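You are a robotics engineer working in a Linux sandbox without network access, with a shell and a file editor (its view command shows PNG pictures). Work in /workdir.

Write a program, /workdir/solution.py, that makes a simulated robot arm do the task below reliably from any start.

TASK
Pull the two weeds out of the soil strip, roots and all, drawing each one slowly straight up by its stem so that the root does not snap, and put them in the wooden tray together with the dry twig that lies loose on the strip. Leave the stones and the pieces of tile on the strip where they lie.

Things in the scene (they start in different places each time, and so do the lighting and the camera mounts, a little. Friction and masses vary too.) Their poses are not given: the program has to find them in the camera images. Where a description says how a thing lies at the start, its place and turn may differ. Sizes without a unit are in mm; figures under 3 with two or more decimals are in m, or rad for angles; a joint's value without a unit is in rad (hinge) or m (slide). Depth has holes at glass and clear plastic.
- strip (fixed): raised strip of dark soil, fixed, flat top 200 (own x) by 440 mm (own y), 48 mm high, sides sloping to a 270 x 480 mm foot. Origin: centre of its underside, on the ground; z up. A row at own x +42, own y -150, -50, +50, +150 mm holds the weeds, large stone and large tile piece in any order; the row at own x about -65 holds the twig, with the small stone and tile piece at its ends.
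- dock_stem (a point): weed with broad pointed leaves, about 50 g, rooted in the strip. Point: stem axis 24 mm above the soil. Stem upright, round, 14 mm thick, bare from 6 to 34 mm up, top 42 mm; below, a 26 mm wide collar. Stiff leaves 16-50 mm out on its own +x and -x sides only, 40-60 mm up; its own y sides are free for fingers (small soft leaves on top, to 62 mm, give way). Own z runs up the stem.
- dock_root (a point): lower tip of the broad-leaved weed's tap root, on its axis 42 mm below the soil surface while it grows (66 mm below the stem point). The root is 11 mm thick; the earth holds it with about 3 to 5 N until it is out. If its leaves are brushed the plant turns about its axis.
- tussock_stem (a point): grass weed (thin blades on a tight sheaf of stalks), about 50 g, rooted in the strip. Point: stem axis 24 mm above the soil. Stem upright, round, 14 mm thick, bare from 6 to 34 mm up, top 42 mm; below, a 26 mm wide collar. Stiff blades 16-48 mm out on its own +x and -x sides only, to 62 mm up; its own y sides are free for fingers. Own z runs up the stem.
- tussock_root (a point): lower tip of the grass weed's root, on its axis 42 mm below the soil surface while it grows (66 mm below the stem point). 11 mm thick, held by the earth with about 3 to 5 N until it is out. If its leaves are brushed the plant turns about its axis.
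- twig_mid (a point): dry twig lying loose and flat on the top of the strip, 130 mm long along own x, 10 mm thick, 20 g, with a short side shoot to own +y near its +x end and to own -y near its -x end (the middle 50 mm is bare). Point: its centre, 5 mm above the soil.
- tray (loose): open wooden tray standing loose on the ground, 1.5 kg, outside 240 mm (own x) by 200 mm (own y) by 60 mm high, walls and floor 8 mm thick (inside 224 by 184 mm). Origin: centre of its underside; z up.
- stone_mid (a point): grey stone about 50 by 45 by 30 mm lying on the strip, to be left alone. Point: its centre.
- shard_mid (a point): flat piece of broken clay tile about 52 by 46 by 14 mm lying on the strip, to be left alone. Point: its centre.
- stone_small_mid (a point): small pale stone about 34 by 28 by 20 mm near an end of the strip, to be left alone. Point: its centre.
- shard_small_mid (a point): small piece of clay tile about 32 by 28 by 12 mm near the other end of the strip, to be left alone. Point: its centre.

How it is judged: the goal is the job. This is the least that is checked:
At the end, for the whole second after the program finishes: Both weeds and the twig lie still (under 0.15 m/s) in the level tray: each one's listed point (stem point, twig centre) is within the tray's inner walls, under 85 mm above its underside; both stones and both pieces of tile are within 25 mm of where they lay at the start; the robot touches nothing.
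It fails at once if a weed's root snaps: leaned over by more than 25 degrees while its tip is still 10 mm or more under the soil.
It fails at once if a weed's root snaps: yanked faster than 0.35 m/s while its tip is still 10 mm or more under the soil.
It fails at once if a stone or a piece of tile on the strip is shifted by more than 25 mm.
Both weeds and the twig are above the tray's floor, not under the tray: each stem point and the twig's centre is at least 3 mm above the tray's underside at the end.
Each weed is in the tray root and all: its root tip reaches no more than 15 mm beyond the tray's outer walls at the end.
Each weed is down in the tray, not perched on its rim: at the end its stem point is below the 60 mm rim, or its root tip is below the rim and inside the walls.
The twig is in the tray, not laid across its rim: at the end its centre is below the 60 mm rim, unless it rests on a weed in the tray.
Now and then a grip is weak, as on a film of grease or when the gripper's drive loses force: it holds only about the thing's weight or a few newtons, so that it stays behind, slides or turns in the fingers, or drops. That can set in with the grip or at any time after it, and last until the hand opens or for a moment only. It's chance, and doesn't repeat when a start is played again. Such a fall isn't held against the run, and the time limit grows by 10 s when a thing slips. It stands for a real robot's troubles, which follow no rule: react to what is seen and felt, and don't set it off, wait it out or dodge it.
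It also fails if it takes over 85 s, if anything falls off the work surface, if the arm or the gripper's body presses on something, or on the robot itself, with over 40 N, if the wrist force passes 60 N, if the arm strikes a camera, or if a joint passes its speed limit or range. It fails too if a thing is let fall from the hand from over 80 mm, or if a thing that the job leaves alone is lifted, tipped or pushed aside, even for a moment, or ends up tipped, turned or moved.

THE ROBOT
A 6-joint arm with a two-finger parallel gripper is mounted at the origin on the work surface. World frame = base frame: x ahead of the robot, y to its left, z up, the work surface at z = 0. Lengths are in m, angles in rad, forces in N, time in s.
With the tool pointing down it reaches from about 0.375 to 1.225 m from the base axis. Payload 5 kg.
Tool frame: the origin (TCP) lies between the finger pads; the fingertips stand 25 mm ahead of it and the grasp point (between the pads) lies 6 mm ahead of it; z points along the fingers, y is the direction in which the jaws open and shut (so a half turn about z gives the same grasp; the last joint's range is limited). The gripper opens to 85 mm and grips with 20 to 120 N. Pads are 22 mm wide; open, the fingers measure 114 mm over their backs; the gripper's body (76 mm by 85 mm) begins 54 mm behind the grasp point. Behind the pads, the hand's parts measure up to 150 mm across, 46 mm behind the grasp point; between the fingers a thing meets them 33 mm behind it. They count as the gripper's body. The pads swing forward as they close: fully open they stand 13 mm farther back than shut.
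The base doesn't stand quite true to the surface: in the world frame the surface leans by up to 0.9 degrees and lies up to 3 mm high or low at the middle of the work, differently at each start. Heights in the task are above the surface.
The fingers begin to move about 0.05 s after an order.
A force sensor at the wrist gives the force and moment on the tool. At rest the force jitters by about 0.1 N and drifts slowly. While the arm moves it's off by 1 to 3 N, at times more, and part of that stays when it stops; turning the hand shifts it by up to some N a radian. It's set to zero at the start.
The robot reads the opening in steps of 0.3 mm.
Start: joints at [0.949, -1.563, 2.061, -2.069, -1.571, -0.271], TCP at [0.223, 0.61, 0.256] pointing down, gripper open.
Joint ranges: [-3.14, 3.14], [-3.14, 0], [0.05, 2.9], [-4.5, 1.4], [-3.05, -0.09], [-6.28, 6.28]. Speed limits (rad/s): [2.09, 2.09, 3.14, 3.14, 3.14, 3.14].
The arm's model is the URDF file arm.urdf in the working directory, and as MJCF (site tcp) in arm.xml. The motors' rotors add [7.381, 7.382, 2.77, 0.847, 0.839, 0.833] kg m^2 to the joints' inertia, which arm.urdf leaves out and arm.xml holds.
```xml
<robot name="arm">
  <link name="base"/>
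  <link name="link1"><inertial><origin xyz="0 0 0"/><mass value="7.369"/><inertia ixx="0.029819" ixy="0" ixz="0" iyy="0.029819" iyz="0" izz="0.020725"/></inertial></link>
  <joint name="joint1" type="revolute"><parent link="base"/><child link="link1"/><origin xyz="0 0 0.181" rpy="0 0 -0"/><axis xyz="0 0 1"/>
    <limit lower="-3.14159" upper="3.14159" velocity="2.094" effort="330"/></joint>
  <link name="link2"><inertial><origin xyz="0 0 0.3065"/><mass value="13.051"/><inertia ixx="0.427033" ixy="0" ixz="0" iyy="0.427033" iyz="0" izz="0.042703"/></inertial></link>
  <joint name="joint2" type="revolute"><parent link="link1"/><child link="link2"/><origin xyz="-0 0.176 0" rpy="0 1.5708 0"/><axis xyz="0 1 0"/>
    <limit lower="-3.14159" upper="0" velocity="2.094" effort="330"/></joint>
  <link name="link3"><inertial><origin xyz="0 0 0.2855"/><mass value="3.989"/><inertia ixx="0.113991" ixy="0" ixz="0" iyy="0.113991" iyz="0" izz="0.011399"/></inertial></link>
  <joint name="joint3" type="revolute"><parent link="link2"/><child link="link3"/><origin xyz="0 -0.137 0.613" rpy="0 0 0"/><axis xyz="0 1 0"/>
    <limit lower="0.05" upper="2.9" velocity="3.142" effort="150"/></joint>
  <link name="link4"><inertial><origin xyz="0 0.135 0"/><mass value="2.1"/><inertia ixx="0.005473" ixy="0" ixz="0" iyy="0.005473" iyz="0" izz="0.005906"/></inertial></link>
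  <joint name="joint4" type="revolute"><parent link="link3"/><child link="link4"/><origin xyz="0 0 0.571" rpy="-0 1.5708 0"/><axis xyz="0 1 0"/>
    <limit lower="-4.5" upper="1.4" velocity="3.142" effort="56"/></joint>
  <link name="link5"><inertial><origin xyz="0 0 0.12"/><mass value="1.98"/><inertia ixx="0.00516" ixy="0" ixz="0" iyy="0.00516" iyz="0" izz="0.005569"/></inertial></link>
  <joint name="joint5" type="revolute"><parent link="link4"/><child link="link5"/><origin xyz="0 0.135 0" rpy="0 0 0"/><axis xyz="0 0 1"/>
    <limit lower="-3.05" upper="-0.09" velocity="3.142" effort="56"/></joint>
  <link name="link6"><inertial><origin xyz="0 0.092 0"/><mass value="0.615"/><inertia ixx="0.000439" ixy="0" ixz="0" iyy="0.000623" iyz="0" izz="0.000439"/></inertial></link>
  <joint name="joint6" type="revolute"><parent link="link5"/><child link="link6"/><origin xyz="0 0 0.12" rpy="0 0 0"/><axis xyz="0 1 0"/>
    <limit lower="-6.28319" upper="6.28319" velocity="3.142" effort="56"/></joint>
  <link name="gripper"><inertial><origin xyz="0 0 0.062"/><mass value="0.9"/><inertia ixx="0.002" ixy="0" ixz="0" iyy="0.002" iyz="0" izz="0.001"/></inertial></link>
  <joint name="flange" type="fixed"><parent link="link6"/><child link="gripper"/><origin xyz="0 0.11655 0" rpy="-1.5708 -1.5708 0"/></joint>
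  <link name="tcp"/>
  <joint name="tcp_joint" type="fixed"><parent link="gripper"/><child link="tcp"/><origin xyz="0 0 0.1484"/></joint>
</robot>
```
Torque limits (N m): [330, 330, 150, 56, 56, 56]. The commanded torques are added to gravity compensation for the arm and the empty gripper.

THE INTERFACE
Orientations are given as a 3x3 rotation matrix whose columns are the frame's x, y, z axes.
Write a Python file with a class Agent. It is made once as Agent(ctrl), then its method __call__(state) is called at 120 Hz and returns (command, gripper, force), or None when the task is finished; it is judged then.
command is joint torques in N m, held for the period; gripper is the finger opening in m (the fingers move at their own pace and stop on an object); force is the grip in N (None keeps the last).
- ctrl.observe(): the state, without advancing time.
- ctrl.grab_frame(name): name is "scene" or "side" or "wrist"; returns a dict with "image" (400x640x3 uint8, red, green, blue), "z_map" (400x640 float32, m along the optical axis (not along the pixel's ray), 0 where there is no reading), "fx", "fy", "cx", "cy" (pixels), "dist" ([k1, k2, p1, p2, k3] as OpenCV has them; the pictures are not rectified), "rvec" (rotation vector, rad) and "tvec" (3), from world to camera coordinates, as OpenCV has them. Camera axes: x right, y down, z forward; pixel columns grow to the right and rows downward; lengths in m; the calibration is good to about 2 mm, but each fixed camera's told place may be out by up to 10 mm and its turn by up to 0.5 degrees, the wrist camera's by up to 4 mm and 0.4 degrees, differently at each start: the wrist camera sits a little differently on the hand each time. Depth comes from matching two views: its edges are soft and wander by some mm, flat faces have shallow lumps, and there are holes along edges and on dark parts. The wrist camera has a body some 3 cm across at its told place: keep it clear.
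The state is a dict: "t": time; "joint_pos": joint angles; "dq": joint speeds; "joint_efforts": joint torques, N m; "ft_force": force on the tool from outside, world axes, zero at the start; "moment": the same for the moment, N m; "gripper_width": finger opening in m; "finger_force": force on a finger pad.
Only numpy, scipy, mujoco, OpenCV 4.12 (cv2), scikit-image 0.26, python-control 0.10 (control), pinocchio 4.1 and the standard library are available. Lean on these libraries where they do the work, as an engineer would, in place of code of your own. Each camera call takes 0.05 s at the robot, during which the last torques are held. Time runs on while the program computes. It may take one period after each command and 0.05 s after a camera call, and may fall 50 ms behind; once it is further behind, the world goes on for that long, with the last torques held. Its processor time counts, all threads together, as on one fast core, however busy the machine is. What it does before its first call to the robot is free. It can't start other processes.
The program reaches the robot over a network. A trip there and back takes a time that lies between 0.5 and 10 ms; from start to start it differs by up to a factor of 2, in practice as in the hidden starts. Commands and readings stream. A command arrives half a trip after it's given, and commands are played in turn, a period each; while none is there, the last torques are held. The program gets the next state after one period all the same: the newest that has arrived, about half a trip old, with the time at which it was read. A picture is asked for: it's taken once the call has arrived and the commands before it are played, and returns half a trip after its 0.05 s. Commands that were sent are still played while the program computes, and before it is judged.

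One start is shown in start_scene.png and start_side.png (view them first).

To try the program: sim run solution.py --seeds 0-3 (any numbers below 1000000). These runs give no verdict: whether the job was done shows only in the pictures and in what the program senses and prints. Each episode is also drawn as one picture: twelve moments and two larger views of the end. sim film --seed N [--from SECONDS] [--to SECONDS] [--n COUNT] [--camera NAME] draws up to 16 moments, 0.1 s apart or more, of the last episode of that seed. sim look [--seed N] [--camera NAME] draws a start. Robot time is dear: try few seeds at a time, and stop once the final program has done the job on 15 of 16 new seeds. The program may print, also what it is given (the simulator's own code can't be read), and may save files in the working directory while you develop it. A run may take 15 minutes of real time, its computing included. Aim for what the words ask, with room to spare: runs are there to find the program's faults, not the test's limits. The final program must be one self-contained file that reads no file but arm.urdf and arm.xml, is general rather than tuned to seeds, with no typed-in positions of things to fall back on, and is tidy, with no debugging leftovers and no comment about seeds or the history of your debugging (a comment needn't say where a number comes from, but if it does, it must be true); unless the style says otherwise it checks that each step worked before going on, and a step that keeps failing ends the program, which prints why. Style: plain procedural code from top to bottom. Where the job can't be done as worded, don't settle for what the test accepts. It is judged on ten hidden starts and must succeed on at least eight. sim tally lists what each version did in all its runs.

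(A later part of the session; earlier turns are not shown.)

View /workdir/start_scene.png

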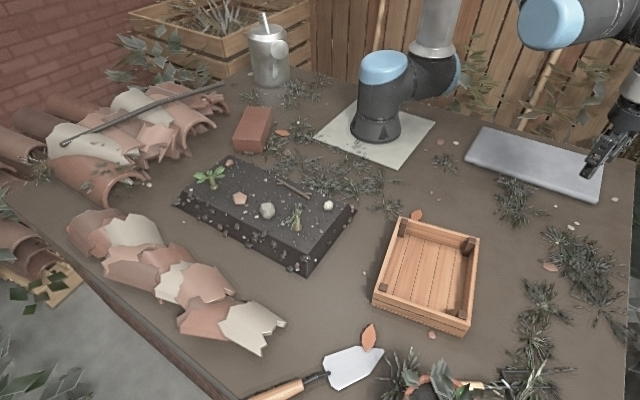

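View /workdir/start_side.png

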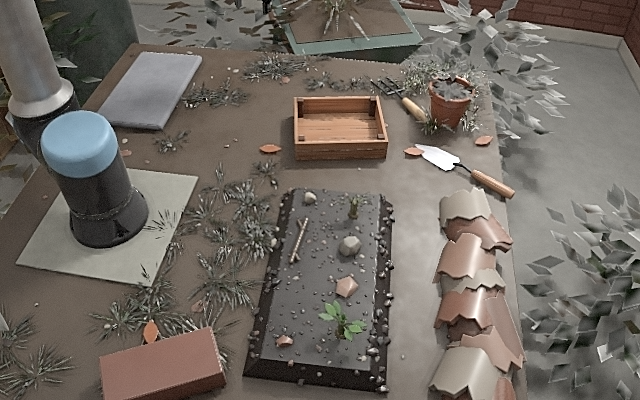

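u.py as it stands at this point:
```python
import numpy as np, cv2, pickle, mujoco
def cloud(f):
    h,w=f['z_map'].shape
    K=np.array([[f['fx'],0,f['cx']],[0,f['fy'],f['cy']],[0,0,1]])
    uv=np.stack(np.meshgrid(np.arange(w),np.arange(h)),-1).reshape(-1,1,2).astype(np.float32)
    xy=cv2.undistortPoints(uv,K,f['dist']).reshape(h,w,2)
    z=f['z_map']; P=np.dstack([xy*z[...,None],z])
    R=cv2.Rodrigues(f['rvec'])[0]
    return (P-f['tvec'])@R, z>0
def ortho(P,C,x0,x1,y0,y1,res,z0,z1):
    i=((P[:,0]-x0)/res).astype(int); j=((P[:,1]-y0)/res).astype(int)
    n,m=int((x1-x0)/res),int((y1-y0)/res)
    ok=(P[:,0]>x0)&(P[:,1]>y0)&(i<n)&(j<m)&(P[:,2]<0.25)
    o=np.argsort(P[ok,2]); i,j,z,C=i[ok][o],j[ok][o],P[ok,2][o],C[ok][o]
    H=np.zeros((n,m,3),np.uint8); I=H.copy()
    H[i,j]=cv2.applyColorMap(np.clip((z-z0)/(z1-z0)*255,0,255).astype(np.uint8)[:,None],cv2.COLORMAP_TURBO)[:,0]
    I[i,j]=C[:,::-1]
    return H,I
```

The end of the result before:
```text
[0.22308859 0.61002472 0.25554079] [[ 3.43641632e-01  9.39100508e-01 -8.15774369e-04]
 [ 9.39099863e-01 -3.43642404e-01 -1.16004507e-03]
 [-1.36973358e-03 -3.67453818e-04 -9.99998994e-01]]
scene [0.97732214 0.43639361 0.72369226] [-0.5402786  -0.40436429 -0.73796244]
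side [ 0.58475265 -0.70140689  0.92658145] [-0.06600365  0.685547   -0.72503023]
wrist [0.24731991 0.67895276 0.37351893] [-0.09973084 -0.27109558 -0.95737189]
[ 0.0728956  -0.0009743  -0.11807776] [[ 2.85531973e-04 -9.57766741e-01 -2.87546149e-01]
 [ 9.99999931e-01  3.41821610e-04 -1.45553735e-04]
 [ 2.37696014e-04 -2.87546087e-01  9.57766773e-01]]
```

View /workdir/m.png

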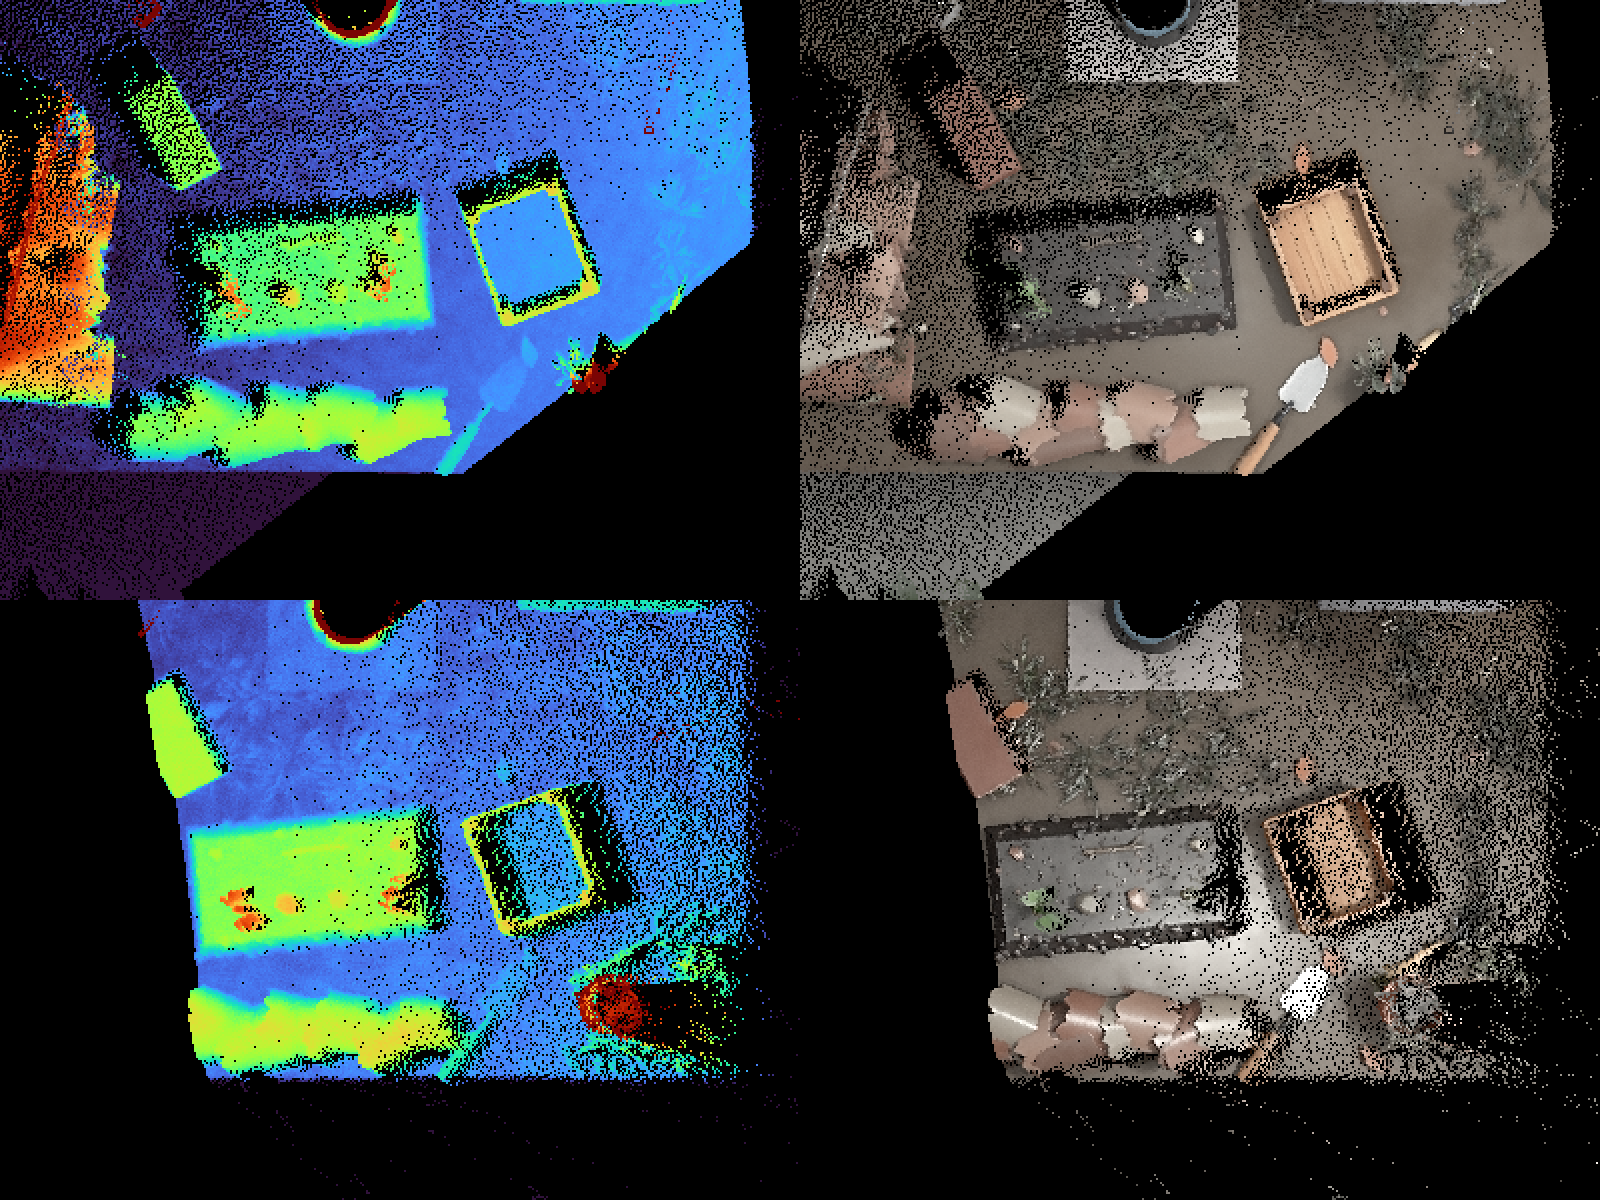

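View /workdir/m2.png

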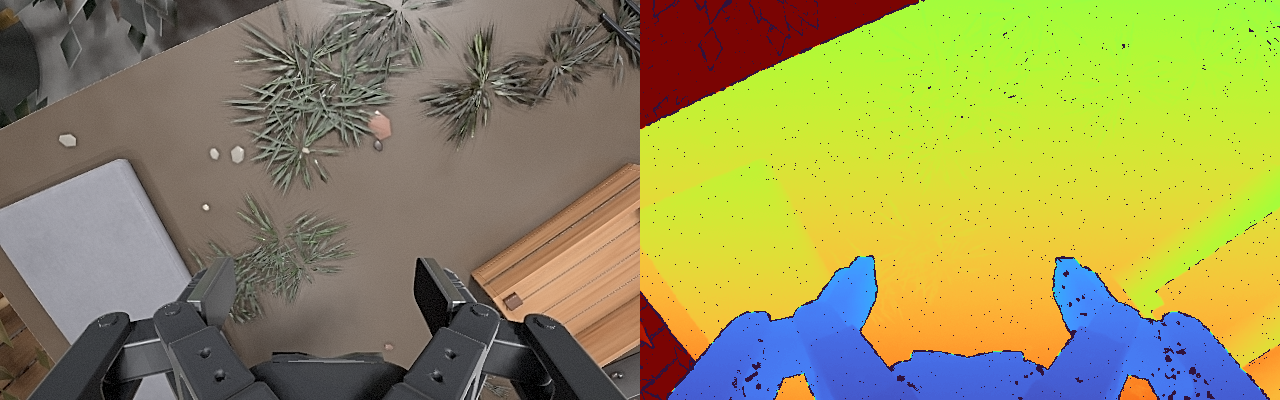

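```bash
cd /workdir; cat > core.py <<'E'
import os
import cv2, mujoco, numpy as np
from scipy.optimize import least_squares, minimize
from scipy.spatial.transform import Rotation
cv2.setNumThreads(1)
DT=1/120
MODEL=mujoco.MjModel.from_xml_path('arm.xml'); DATA=mujoco.MjData(MODEL)
class S: pass
robot=S()
def fk(q):
    DATA.qpos[:]=q; mujoco.mj_kinematics(MODEL,DATA); mujoco.mj_comPos(MODEL,DATA)
    return DATA.site_xpos[0].copy(), DATA.site_xmat[0].reshape(3,3).copy()
def ik(p,R,q,n=2):
    J=np.zeros((6,6))
    for _ in range(n):
        p0,R0=fk(q); mujoco.mj_jacSite(MODEL,DATA,J[:3],J[3:],0)
        q=q+np.linalg.solve(J,np.r_[p-p0,cv2.Rodrigues(R@R0.T)[0].ravel()])
    return q
def hand(yaw,pitch=0.,roll=0.):
    return Rotation.from_euler('ZYX',[yaw,pitch,np.pi+roll]).as_matrix()
LOG=[]
def step(p,ang):
    s=robot.state
    q=ik(p,hand(*ang),robot.q); v=(q-robot.q)/DT; a=(v-robot.v)/DT
    e=robot.q-s['joint_pos']; ev=robot.v-s['dq']
    DATA.qpos[:]=s['joint_pos']; DATA.qvel[:]=0; mujoco.mj_forward(MODEL,DATA); g=DATA.qfrc_bias.copy()
    DATA.qvel[:]=robot.v; mujoco.mj_forward(MODEL,DATA)
    M=np.zeros((6,6)); mujoco.mj_fullM(MODEL,M,DATA.qM) if hasattr(DATA,'qM') else mujoco.mj_fullM(MODEL,DATA,M)
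    robot.I=np.clip(robot.I+M@(3000*e)*DT,-20,20)
    tau=M@(a+600*e+40*ev)+DATA.qfrc_bias-g+robot.I
    robot.q,robot.v,robot.p,robot.ang=q,v,np.array(p),np.array(ang)
    LOG.append(np.r_[s['t'],q,v,s['joint_pos'],s['dq'],tau,robot.I,s['ft_force'],s['gripper_width'],s['finger_force'],p,fk(s['joint_pos'])[0]])
    yield tau,robot.width,robot.force
def wait(T):
    for _ in range(round(T/DT)): yield from step(robot.p,robot.ang)
def move(p,ang=None,speed=.5):
    p0,a0=robot.p,robot.ang; p=np.array(p); ang=a0 if ang is None else np.array(ang)
    d=np.linalg.norm(p-p0); da=np.abs(ang-a0).max()
    T=max(1.875*d/speed,np.sqrt(5.8*d/2.),1.875*da/2.,np.sqrt(5.8*da/8),.15); n=int(T/DT)+1
    for i in range(1,n+1):
        u=i/n; u=u**3*(10-15*u+6*u*u)
        yield from step(p0+u*(p-p0),a0+u*(ang-a0))
def init(st):
    robot.state=st; robot.q=st['joint_pos'].copy(); robot.v=np.zeros(6); robot.I=np.zeros(6)
    robot.p,R=fk(robot.q); y,pi,r=Rotation.from_matrix(R@np.diag([1,-1,-1])).as_euler('ZYX'); robot.ang=np.array([y,pi,r])
    robot.width=.085; robot.force=40
E
cat > probe1.py <<'E'
import sys; sys.path.insert(0,'/workdir')
from core import *
import pickle,glob
from u import cloud
def prog(c):
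    out=[]
    def snap(n='wrist'):
        yield from wait(.25)
        out.append((n,c.grab_frame(n),robot.state))
    yield from snap('scene'); yield from snap('side')
    yield from move([.50,.36,.26],[0,0,0]); yield from snap()
    yield from move([.50,-.08,.30],[0,0,0]); yield from snap()
    for y in (-.18,.02):
        yield from move([.53,y,.17],[0,0,0]); yield from snap()
        yield from move([.45,y,.16],[0,-.5,0]); yield from snap()
    for y in (.02,-.08,-.18):
        yield from move([.55,y,.16],[-1.57,0,0]); yield from snap()
    for y in (-.18,-.08,.02):
        yield from move([.55,y,.16],[1.57,0,0]); yield from snap()
    for w in (.05,.014,0):
        robot.width=w; yield from wait(.6); yield from snap()
    k=len(glob.glob('/workdir/d/p1_*'))
    pickle.dump((out,np.array(LOG)),open(f'/workdir/d/p1_{k}.pkl','wb'))
class Agent:
    def __init__(s,c): s.c=c; s.g=None
    def __call__(s,st):
        if s.g is None: init(st); s.g=prog(s.c)
        robot.state=st
        return next(s.g,None)
E
python3 -c "
import mujoco;print(mujoco.__version__, mujoco.mj_fullM.__doc__)
from core import *
import time
init({'joint_pos':np.array([0.949, -1.563, 2.061, -2.069, -1.571, -0.271]),'dq':np.zeros(6),'t':0,'ft_force':np.zeros(3),'gripper_width':0,'finger_force':0});print(robot.ang)
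t=time.time();n=len(list(move([.5,.36,.26],[0,0,0])));print((time.time()-t)/n,robot.q)
"
```

```text
3.10.0 mj_fullM(m: mujoco._structs.MjModel, d: mujoco._structs.MjData, dst: typing.Annotated[numpy.typing.NDArray[numpy.float64], "[m, n]", "flags.writeable", "flags.c_contiguous"]) -> None

Convert sparse inertia matrix into full (i.e. dense) matrix.

[ 1.22000367e+00 -1.34638363e-04 -2.52469298e-04]
Traceback (most recent call last):
  File "<string>", line 6, in <module>
    t=time.time();n=len(list(move([.5,.36,.26],[0,0,0])));print((time.time()-t)/n,robot.q)
                        ~~~~^^^^^^^^^^^^^^^^^^^^^^^^^^^^
  File "/workdir/core.py", line 42, in move
    yield from step(p0+u*(p-p0),a0+u*(ang-a0))
  File "/workdir/core.py", line 28, in step
    M=np.zeros((6,6)); mujoco.mj_fullM(MODEL,M,DATA.qM) if hasattr(DATA,'qM') else mujoco.mj_fullM(MODEL,DATA,M)
                       ~~~~~~~~~~~~~~~^^^^^^^^^^^^^^^^^
TypeError: mj_fullM(): incompatible function arguments. The following argument types are supported:
    1. (m: mujoco._structs.MjModel, d: mujoco._structs.MjData, dst: typing.Annotated[numpy.typing.NDArray[numpy.float64], "[m, n]", "flags.writeable", "flags.c_contiguous"]) -> None

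Invoked with: <mujoco._structs.MjModel object at 0x7f12c1382630>, array([[0., 0., 0., 0., 0., 0.],
       [0., 0., 0., 0., 0., 0.],
       [0., 0., 0., 0., 0., 0.],
       [0., 0., 0., 0., 0., 0.],
       [0., 0., 0., 0., 0., 0.],
       [0., 0., 0., 0., 0., 0.]]), array([ 1.02968024e+01,  1.27707287e+01, -1.07157261e+00,  5.66993410e+00,
        1.51810972e+00,  3.24519727e-01,  9.44297464e-01,  3.66948389e-01,
        2.35818846e-01,  3.77844135e-02,  8.80905452e-01,  5.33407175e-06,
        2.76301084e-05,  2.78479916e-05,  1.36115050e-01,  8.34623000e-01,
       -1.07801370e-08, -2.91763008e-07, -2.37885141e-07, -3.58939129e-07,
       -1.62299995e-03])
```

```bash
cd /workdir; sed -i "s/mujoco.mj_fullM(MODEL,M,DATA.qM) if hasattr(DATA,'qM') else //" core.py; sim run probe1.py --seeds 0; cat > mont.py <<'E'
import sys,pickle,cv2,numpy as np
out=pickle.load(open(sys.argv[1],'rb'))[0]
idx=[int(i) for i in sys.argv[2:]]
ims=[]
for i in idx:
    f=out[i][1]; ims.append(np.hstack([f['image'][...,::-1],cv2.applyColorMap((f['z_map']*600).clip(0,255).astype(np.uint8),cv2.COLORMAP_TURBO)]))
cv2.imwrite('m.png',np.vstack(ims))
E
python3 mont.py d/p1_0.pkl 3 4 5 7; python3 -c "
import pickle,numpy as np
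np.set_printoptions(precision=3,suppress=True,linewidth=200)
L=pickle.load(open('d/p1_0.pkl','rb'))[1]
for r in L[::20]: print(round(r[0],2),(r[-3:]-r[-6:-3])*1000,r[31:37],r[37:42])
" | head -90; python3 -c "import matplotlib"
```

View /workdir/m.png

```text
seed 0: ran (20.61 s)
  peaks (forces smoothed over 0.04 s; joint_speed as a share of its limit): {'wrist_N': 3.29, 'joint_speed': 0.82}
seed 0 drawn, picture: /workdir/pics/film_4_0.png
1 run
0.0 [0. 0. 0.] [0. 0. 0. 0. 0. 0.] [0.    0.    0.    0.085 0.   ]
0.17 [-0.008  0.    -0.009] [-0.041 -0.02   0.004  0.003  0.001 -0.004] [0.148 0.026 0.058 0.085 0.   ]
0.38 [ 0.057 -0.014  0.012] [ 0.258 -0.064  0.097 -0.002  0.013  0.003] [-0.147 -0.269  0.081  0.085  0.   ]
0.55 [-0.035  0.006 -0.015] [ 0.117  0.003  0.033 -0.002  0.007  0.003] [-0.145 -0.427 -0.182  0.085  0.   ]
0.77 [-0.708  0.65   0.01 ] [-0.614 -0.214  0.003 -0.021 -0.001  0.051] [-2.308  0.963  0.777  0.085  0.   ]
0.93 [-1.797  1.636 -0.014] [-2.4   -0.746  0.224 -0.012 -0.017  0.214] [-1.676  0.914 -1.554  0.085  0.   ]
1.1 [-2.733  2.403 -0.052] [-3.769 -0.726  0.278  0.002 -0.014  0.333] [-0.784  0.895 -0.605  0.085  0.   ]
1.27 [-3.096  2.692 -0.046] [-4.039 -0.143  0.057 -0.006 -0.004  0.359] [-0.711  0.558 -0.199  0.085  0.   ]
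1.43 [-2.764  2.42  -0.046] [-3.008  0.47  -0.211 -0.012  0.017  0.31 ] [ 1.221 -1.88  -0.523  0.085  0.   ]
1.6 [-1.868  1.676 -0.032] [-1.202  0.494 -0.168 -0.005  0.036  0.201] [ 1.532 -0.081 -0.006  0.085  0.   ]
1.77 [-0.79   0.731 -0.006] [ 0.451 -0.026  0.019  0.005  0.039  0.041] [ 1.332 -0.286 -0.876  0.085  0.   ]
1.93 [-0.078  0.079 -0.011] [ 1.258 -0.408  0.099  0.003  0.029 -0.075] [ 1.392 -0.69  -0.093  0.085  0.   ]
2.1 [-0.069  0.074  0.019] [ 0.679 -0.186  0.061 -0.003  0.016 -0.055] [ 0.557 -0.081 -0.333  0.085  0.   ]
2.32 [0.013 0.016 0.019] [ 0.213  0.015  0.033 -0.002  0.009 -0.017] [ 0.464  0.174 -0.408  0.085  0.   ]
2.48 [-0.013  0.835 -0.091] [-0.491 -0.384  0.155  0.02   0.009 -0.065] [ 0.175  0.476 -0.687  0.085  0.   ]
2.65 [-0.023  2.055 -0.176] [-1.947 -1.266  0.356  0.04  -0.016 -0.178] [ 0.767  1.087 -0.377  0.085  0.   ]
2.82 [-0.055  3.211 -0.304] [-3.397 -1.724  0.402  0.058 -0.022 -0.321] [ 0.741  1.246 -0.216  0.085  0.   ]
2.98 [-0.07   3.944 -0.361] [-4.303 -1.544  0.212  0.074 -0.012 -0.428] [ 0.332 -0.879  0.349  0.085  0.   ]
3.15 [-0.094  4.105 -0.363] [-4.486 -0.562 -0.042  0.075  0.006 -0.453] [ 0.894  0.016 -0.753  0.085  0.   ]
3.32 [-0.067  3.582 -0.333] [-3.586  0.421 -0.249  0.031  0.014 -0.375] [ 1.344 -2.942 -0.096  0.085  0.   ]
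3.48 [-0.003  2.541 -0.226] [-1.809  0.681 -0.191  0.008  0.025 -0.214] [ 0.441 -0.548 -0.442  0.085  0.   ]
3.65 [ 0.001  1.331 -0.136] [-0.094  0.312 -0.071 -0.001  0.033 -0.053] [-0.219 -1.52  -0.509  0.085  0.   ]
3.82 [ 0.025  0.333 -0.034] [ 1.003 -0.244  0.066  0.004  0.026  0.054] [ 1.221 -1.361  0.063  0.085  0.   ]
3.98 [0.002 0.086 0.007] [ 0.874 -0.253  0.106  0.007  0.009  0.063] [ 0.319 -0.335 -0.099  0.085  0.   ]
4.15 [-0.004  0.04  -0.011] [ 0.278 -0.013 -0.008 -0.    -0.001  0.017] [0.022 0.059 0.001 0.085 0.   ]
4.38 [-0.242  0.856  1.154] [-0.137  0.923  0.217 -0.055 -0.032 -0.027] [-0.68   2.052  2.25   0.085  0.   ]
4.54 [-0.769  2.241  2.747] [-2.149  3.96   0.885 -0.363 -0.024 -0.18 ] [0.809 1.882 0.453 0.085 0.   ]
4.71 [-0.65   1.717  2.104] [-1.578  3.341  0.26  -0.426 -0.002 -0.149] [ 0.31  -2.595 -0.829  0.085  0.   ]
4.88 [-0.005  0.128  0.235] [ 0.704 -1.394 -0.395 -0.097  0.018  0.003] [ 0.853 -2.416 -2.28   0.085  0.   ]
5.04 [0.045 0.066 0.218] [ 1.018 -2.204 -0.241  0.087  0.012  0.059] [ 0.083 -0.5   -0.217  0.085  0.   ]
5.21 [0.007 0.055 0.086] [ 0.249 -0.528 -0.041  0.033  0.005  0.011] [ 0.186 -0.443 -0.285  0.085  0.   ]
5.42 [1.545 0.022 0.254] [-1.674 -2.932  1.612 -0.358  0.215 -0.176] [ 3.622 -0.434 -0.041  0.085  0.   ]
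5.59 [1.929 0.218 0.237] [-5.691 -4.359  2.968 -0.729  0.692 -0.483] [-1.524  0.344  1.258  0.085  0.   ]
5.76 [0.44  0.06  0.035] [-3.623 -0.423 -0.074 -0.106  0.392 -0.251] [-2.808 -0.848 -0.676  0.085  0.   ]
5.92 [ 0.102 -0.188  0.142] [ 1.907  1.949 -1.575  0.156 -0.212  0.167] [ 0.915 -0.359  0.4    0.085  0.   ]
6.09 [ 0.065 -0.028  0.017] [ 0.844  0.646 -0.471  0.051 -0.084  0.066] [ 0.652 -0.379 -0.081  0.085  0.   ]
6.31 [-0.605 -1.523 -0.08 ] [ 2.688  0.162 -0.295  0.061 -0.173  0.222] [-2.388 -3.639 -0.325  0.085  0.   ]
6.48 [-1.456 -3.545 -0.075] [ 8.609  1.119 -1.155  0.269 -0.573  0.748] [-1.774 -2.11   0.425  0.085  0.   ]
6.64 [-1.407 -3.368 -0.067] [ 7.197  3.298 -1.747  0.596 -0.41   0.702] [ 1.529 -0.111  0.641  0.085  0.   ]
6.81 [-0.577 -1.314 -0.101] [ 0.697  1.791 -0.652  0.35  -0.027  0.169] [ 2.749  1.005 -0.027  0.085  0.   ]
6.98 [ 0.009  0.056 -0.046] [-2.738 -1.169  0.762 -0.129  0.067 -0.198] [ 0.553 -0.032 -0.058  0.085  0.   ]
7.14 [-0.053 -0.15  -0.02 ] [-1.199 -0.761  0.352 -0.097  0.026 -0.103] [ 0.267 -0.685 -0.058  0.085  0.   ]
7.36 [ 0.512 -0.006  0.077] [-0.524 -0.643  0.351 -0.068 -0.001 -0.049] [ 3.169 -0.644  0.223  0.085  0.   ]
7.52 [1.94  0.065 0.26 ] [-1.822 -4.938  3.09  -0.802  0.23  -0.204] [2.761 0.187 0.59  0.085 0.   ]
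7.69 [1.2   0.201 0.054] [-3.736 -3.345  2.141 -0.826  0.408 -0.254] [-2.792  0.157  0.279  0.085  0.   ]
7.86 [-0.017 -0.099  0.093] [-0.664  1.734 -1.73   0.077  0.03   0.004] [-1.098 -0.516  0.138  0.085  0.   ]
8.02 [ 0.187 -0.074  0.097] [ 0.811  1.571 -1.209  0.202 -0.107  0.067] [ 0.692 -0.579  0.215  0.085  0.   ]
8.24 [-0.074  0.013 -0.145] [ 0.346  0.245 -0.434  0.036 -0.034  0.018] [ 0.343 -0.466  0.576  0.085  0.   ]
8.41 [-0.252 -0.015  0.077] [ 1.433  0.888 -0.505 -0.047 -0.17   0.297] [-0.461 -0.887  0.385  0.085  0.   ]
8.57 [-0.617  0.015  0.034] [ 2.961  2.065 -0.879  0.043 -0.422  0.78 ] [-0.374 -1.148 -0.81   0.085  0.   ]
8.74 [-0.869  0.024  0.063] [ 2.438  2.07  -1.296  0.391 -0.401  1.03 ] [ 0.589 -0.384  0.574  0.085  0.   ]
8.91 [-1.022  0.006  0.06 ] [ 0.246  1.517 -1.223  0.582 -0.065  0.979] [ 0.104 -1.292  0.529  0.085  0.   ]
9.07 [-0.964 -0.014  0.026] [-1.159  0.716 -0.556  0.393  0.213  0.705] [ 0.449 -1.482  0.531  0.085  0.   ]
9.24 [-0.704 -0.018 -0.008] [-0.993 -0.168  0.163  0.097  0.24   0.363] [ 0.636 -1.056 -0.471  0.085  0.   ]
9.41 [-0.361  0.019 -0.025] [-0.242 -0.594  0.447 -0.043  0.109  0.063] [-0.376 -1.593  0.774  0.085  0.   ]
9.57 [-0.084  0.03  -0.019] [ 0.257 -0.686  0.314 -0.052 -0.015 -0.148] [-0.084 -1.391 -0.143  0.085  0.   ]
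9.74 [-0.045  0.02  -0.012] [ 0.233 -0.375  0.112 -0.032 -0.039 -0.134] [-0.858 -1.413  0.042  0.085  0.   ]
9.91 [ 0.002 -0.012  0.022] [ 0.105 -0.121 -0.014 -0.016 -0.006 -0.037] [-0.509 -1.617  0.057  0.085  0.   ]
10.12 [0.011 2.362 0.018] [-1.926  0.233 -0.202 -0.013 -0.02  -0.172] [ 0.367  2.663 -0.91   0.085  0.   ]
10.29 [-0.018  2.489  0.01 ] [-3.681  0.469 -0.233 -0.011 -0.012 -0.344] [-0.201 -2.658  0.335  0.085  0.   ]
10.46 [-0.012 -0.138  0.001] [ 0.37  -0.25   0.086  0.012  0.03  -0.019] [ 0.004 -3.29  -0.474  0.085  0.   ]
10.62 [0.014 0.15  0.007] [ 1.274 -0.377  0.129  0.006  0.015  0.09 ] [-0.183 -0.775  0.028  0.085  0.   ]
10.85 [ 0.005  0.078 -0.026] [ 0.452 -0.204  0.049 -0.001  0.008  0.018] [-0.221 -0.167 -0.218  0.085  0.   ]
11.02 [0.013 2.883 0.03 ] [-2.449  0.621 -0.265 -0.012 -0.008 -0.241] [0.296 0.497 0.426 0.085 0.   ]
11.18 [-0.033  1.869 -0.016] [-2.526  0.776 -0.311  0.002  0.006 -0.263] [-0.87  -2.774 -1.283  0.085  0.   ]
11.35 [-0.028 -0.262 -0.019] [ 1.328 -0.785  0.323  0.021  0.035  0.061] [-0.415 -2.112 -0.449  0.085  0.   ]
11.52 [0.003 0.154 0.002] [ 0.91  -0.478  0.154  0.004  0.012  0.062] [-0.217 -0.961 -0.254  0.085  0.   ]
11.73 [-0.046  0.006 -0.041] [ 0.581 -0.233 -0.045 -0.002 -0.     0.025] [ 0.143 -1.082 -0.226  0.085  0.   ]
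11.9 [0.023 0.022 0.035] [ 0.322 -0.073 -0.034  0.004 -0.004 -0.065] [ 0.456 -1.291 -0.373  0.085  0.   ]
12.07 [ 0.006 -0.001 -0.002] [ 0.092 -0.053 -0.001  0.003  0.003 -0.214] [ 0.305 -1.388 -0.424  0.085  0.   ]
12.23 [0.008 0.004 0.018] [ 0.033 -0.017 -0.011 -0.002  0.003 -0.368] [-0.126 -0.825  0.375  0.085  0.   ]
12.4 [-0.     0.008  0.   ] [-0.025  0.006  0.012 -0.005  0.    -0.514] [-0.712 -0.631 -0.839  0.085  0.   ]
12.57 [-0.002  0.002 -0.   ] [-0.006 -0.035 -0.018 -0.003 -0.003 -0.639] [ 0.114  0.486 -0.225  0.085  0.   ]
12.73 [0.005 0.007 0.   ] [-0.001 -0.094 -0.044 -0.004 -0.005 -0.728] [-0.284 -1.221  0.255  0.085  0.   ]
12.9 [-0.013  0.003 -0.02 ] [ 0.026 -0.045 -0.028 -0.004 -0.006 -0.782] [ 0.091 -0.591 -0.579  0.085  0.   ]
13.07 [ 0.001 -0.006  0.004] [ 0.013 -0.042  0.008 -0.003  0.005 -0.793] [ 1.031  0.277 -0.071  0.085  0.   ]
13.23 [-0.01   0.018 -0.021] [ 0.04   0.069  0.036  0.005 -0.001 -0.77 ] [ 0.406 -0.013 -0.519  0.085  0.   ]
13.4 [-0.005  0.009 -0.009] [-0.027  0.048  0.023  0.004 -0.004 -0.706] [ 0.197  0.078 -0.309  0.085  0.   ]
13.57 [ 0.002 -0.001 -0.003] [-0.023 -0.026  0.051  0.003 -0.002 -0.594] [-0.477  0.357 -0.364  0.085  0.   ]
13.73 [-0.012 -0.004 -0.007] [-0.012 -0.009  0.052  0.003  0.008 -0.468] [-0.191  0.434  0.131  0.085  0.   ]
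13.9 [-0.004  0.01  -0.008] [-0.027  0.036  0.037  0.003  0.004 -0.327] [-1.001 -0.07   0.129  0.085  0.   ]
14.07 [-0.001  0.006 -0.008] [-0.025  0.035  0.036  0.003  0.002 -0.178] [-0.283  0.726  0.288  0.085  0.   ]
14.23 [-0.009  0.011 -0.016] [-0.017 -0.048 -0.003 -0.006 -0.001 -0.055] [-0.797  0.225  0.031  0.085  0.   ]
14.4 [ 0.004 -0.01   0.004] [ 0.004 -0.036 -0.02  -0.006  0.007  0.035] [-0.048 -0.385 -0.243  0.085  0.   ]
14.57 [ 0.018 -0.004  0.02 ] [ 0.04  -0.008  0.028  0.001  0.001  0.065] [-0.386 -0.136  0.265  0.085  0.   ]
14.73 [ 0.005  0.001 -0.004] [-0.033 -0.039  0.009  0.003 -0.003  0.028] [-0.26  -0.06  -0.128  0.085  0.   ]
14.95 [ 0.016 -0.311  0.004] [ 0.038 -0.125  0.043  0.002  0.003  0.01 ] [-0.572 -1.701 -0.343  0.085  0.   ]
15.12 [-0.057 -2.893  0.001] [ 2.812 -1.287  0.51   0.017  0.032  0.221] [-0.464 -1.481  0.141  0.085  0.   ]
15.28 [-0.084 -1.731  0.005] [ 2.711 -0.51   0.154  0.002  0.004  0.267] [-0.115  2.707 -0.273  0.085  0.   ]
15.45 [0.047 0.259 0.015] [-1.277  0.762 -0.372 -0.025 -0.034 -0.063] [-0.209  0.918 -0.057  0.085  0.   ]
```

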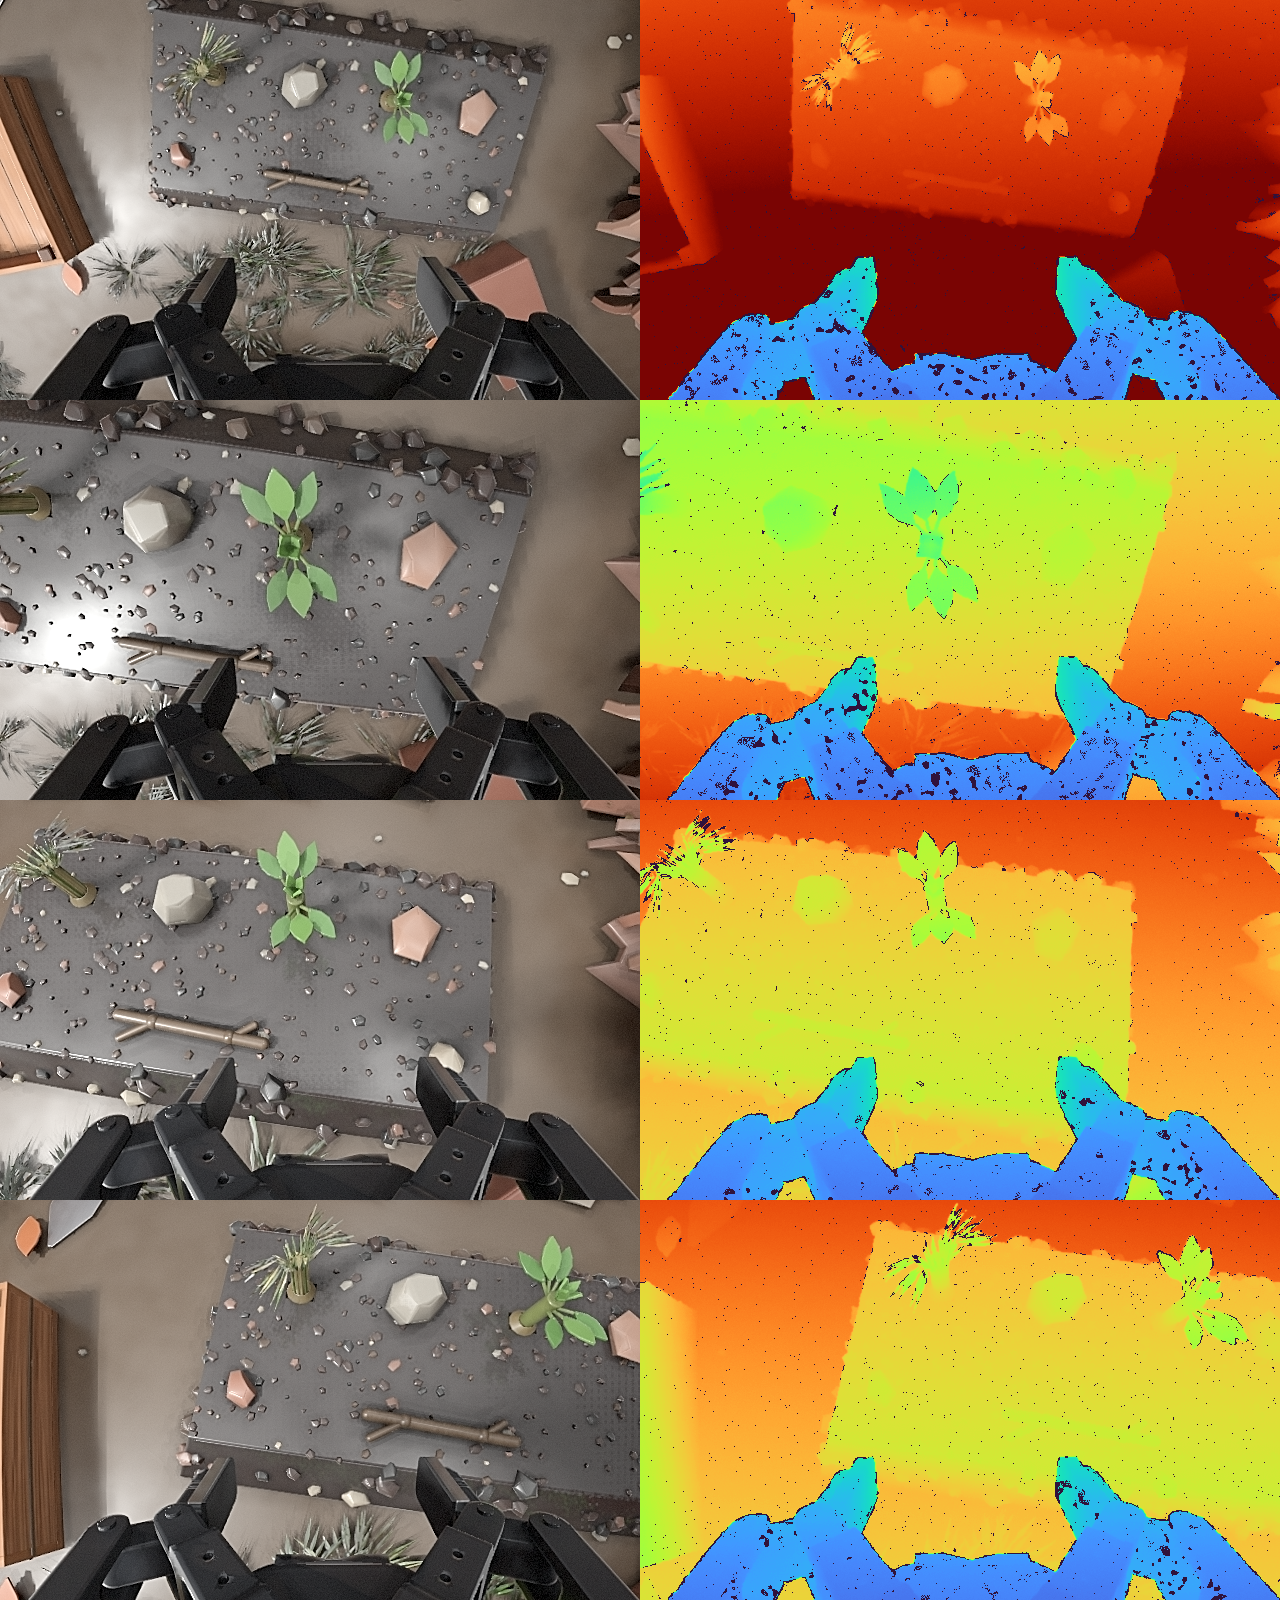

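```bash
cd /workdir; python3 -c "
from u import *
out=pickle.load(open('d/p1_0.pkl','rb'))[0]
rows=[]
for i in (4,6,8,9,11,13):
    f=out[i][1];P,ok=cloud(f)
    H,I=ortho(P[ok],f['image'][ok],.42,.70,-.33,.17,.001,.04,.12)
    rows.append(H)
cv2.imwrite('m2.png',np.vstack([np.hstack(rows[i:i+2]) for i in (0,2,4)]).repeat(2,0).repeat(2,1))
"; python3 mont.py d/p1_0.pkl 2 8 14 15
```

View /workdir/m2.png

View /workdir/m.png

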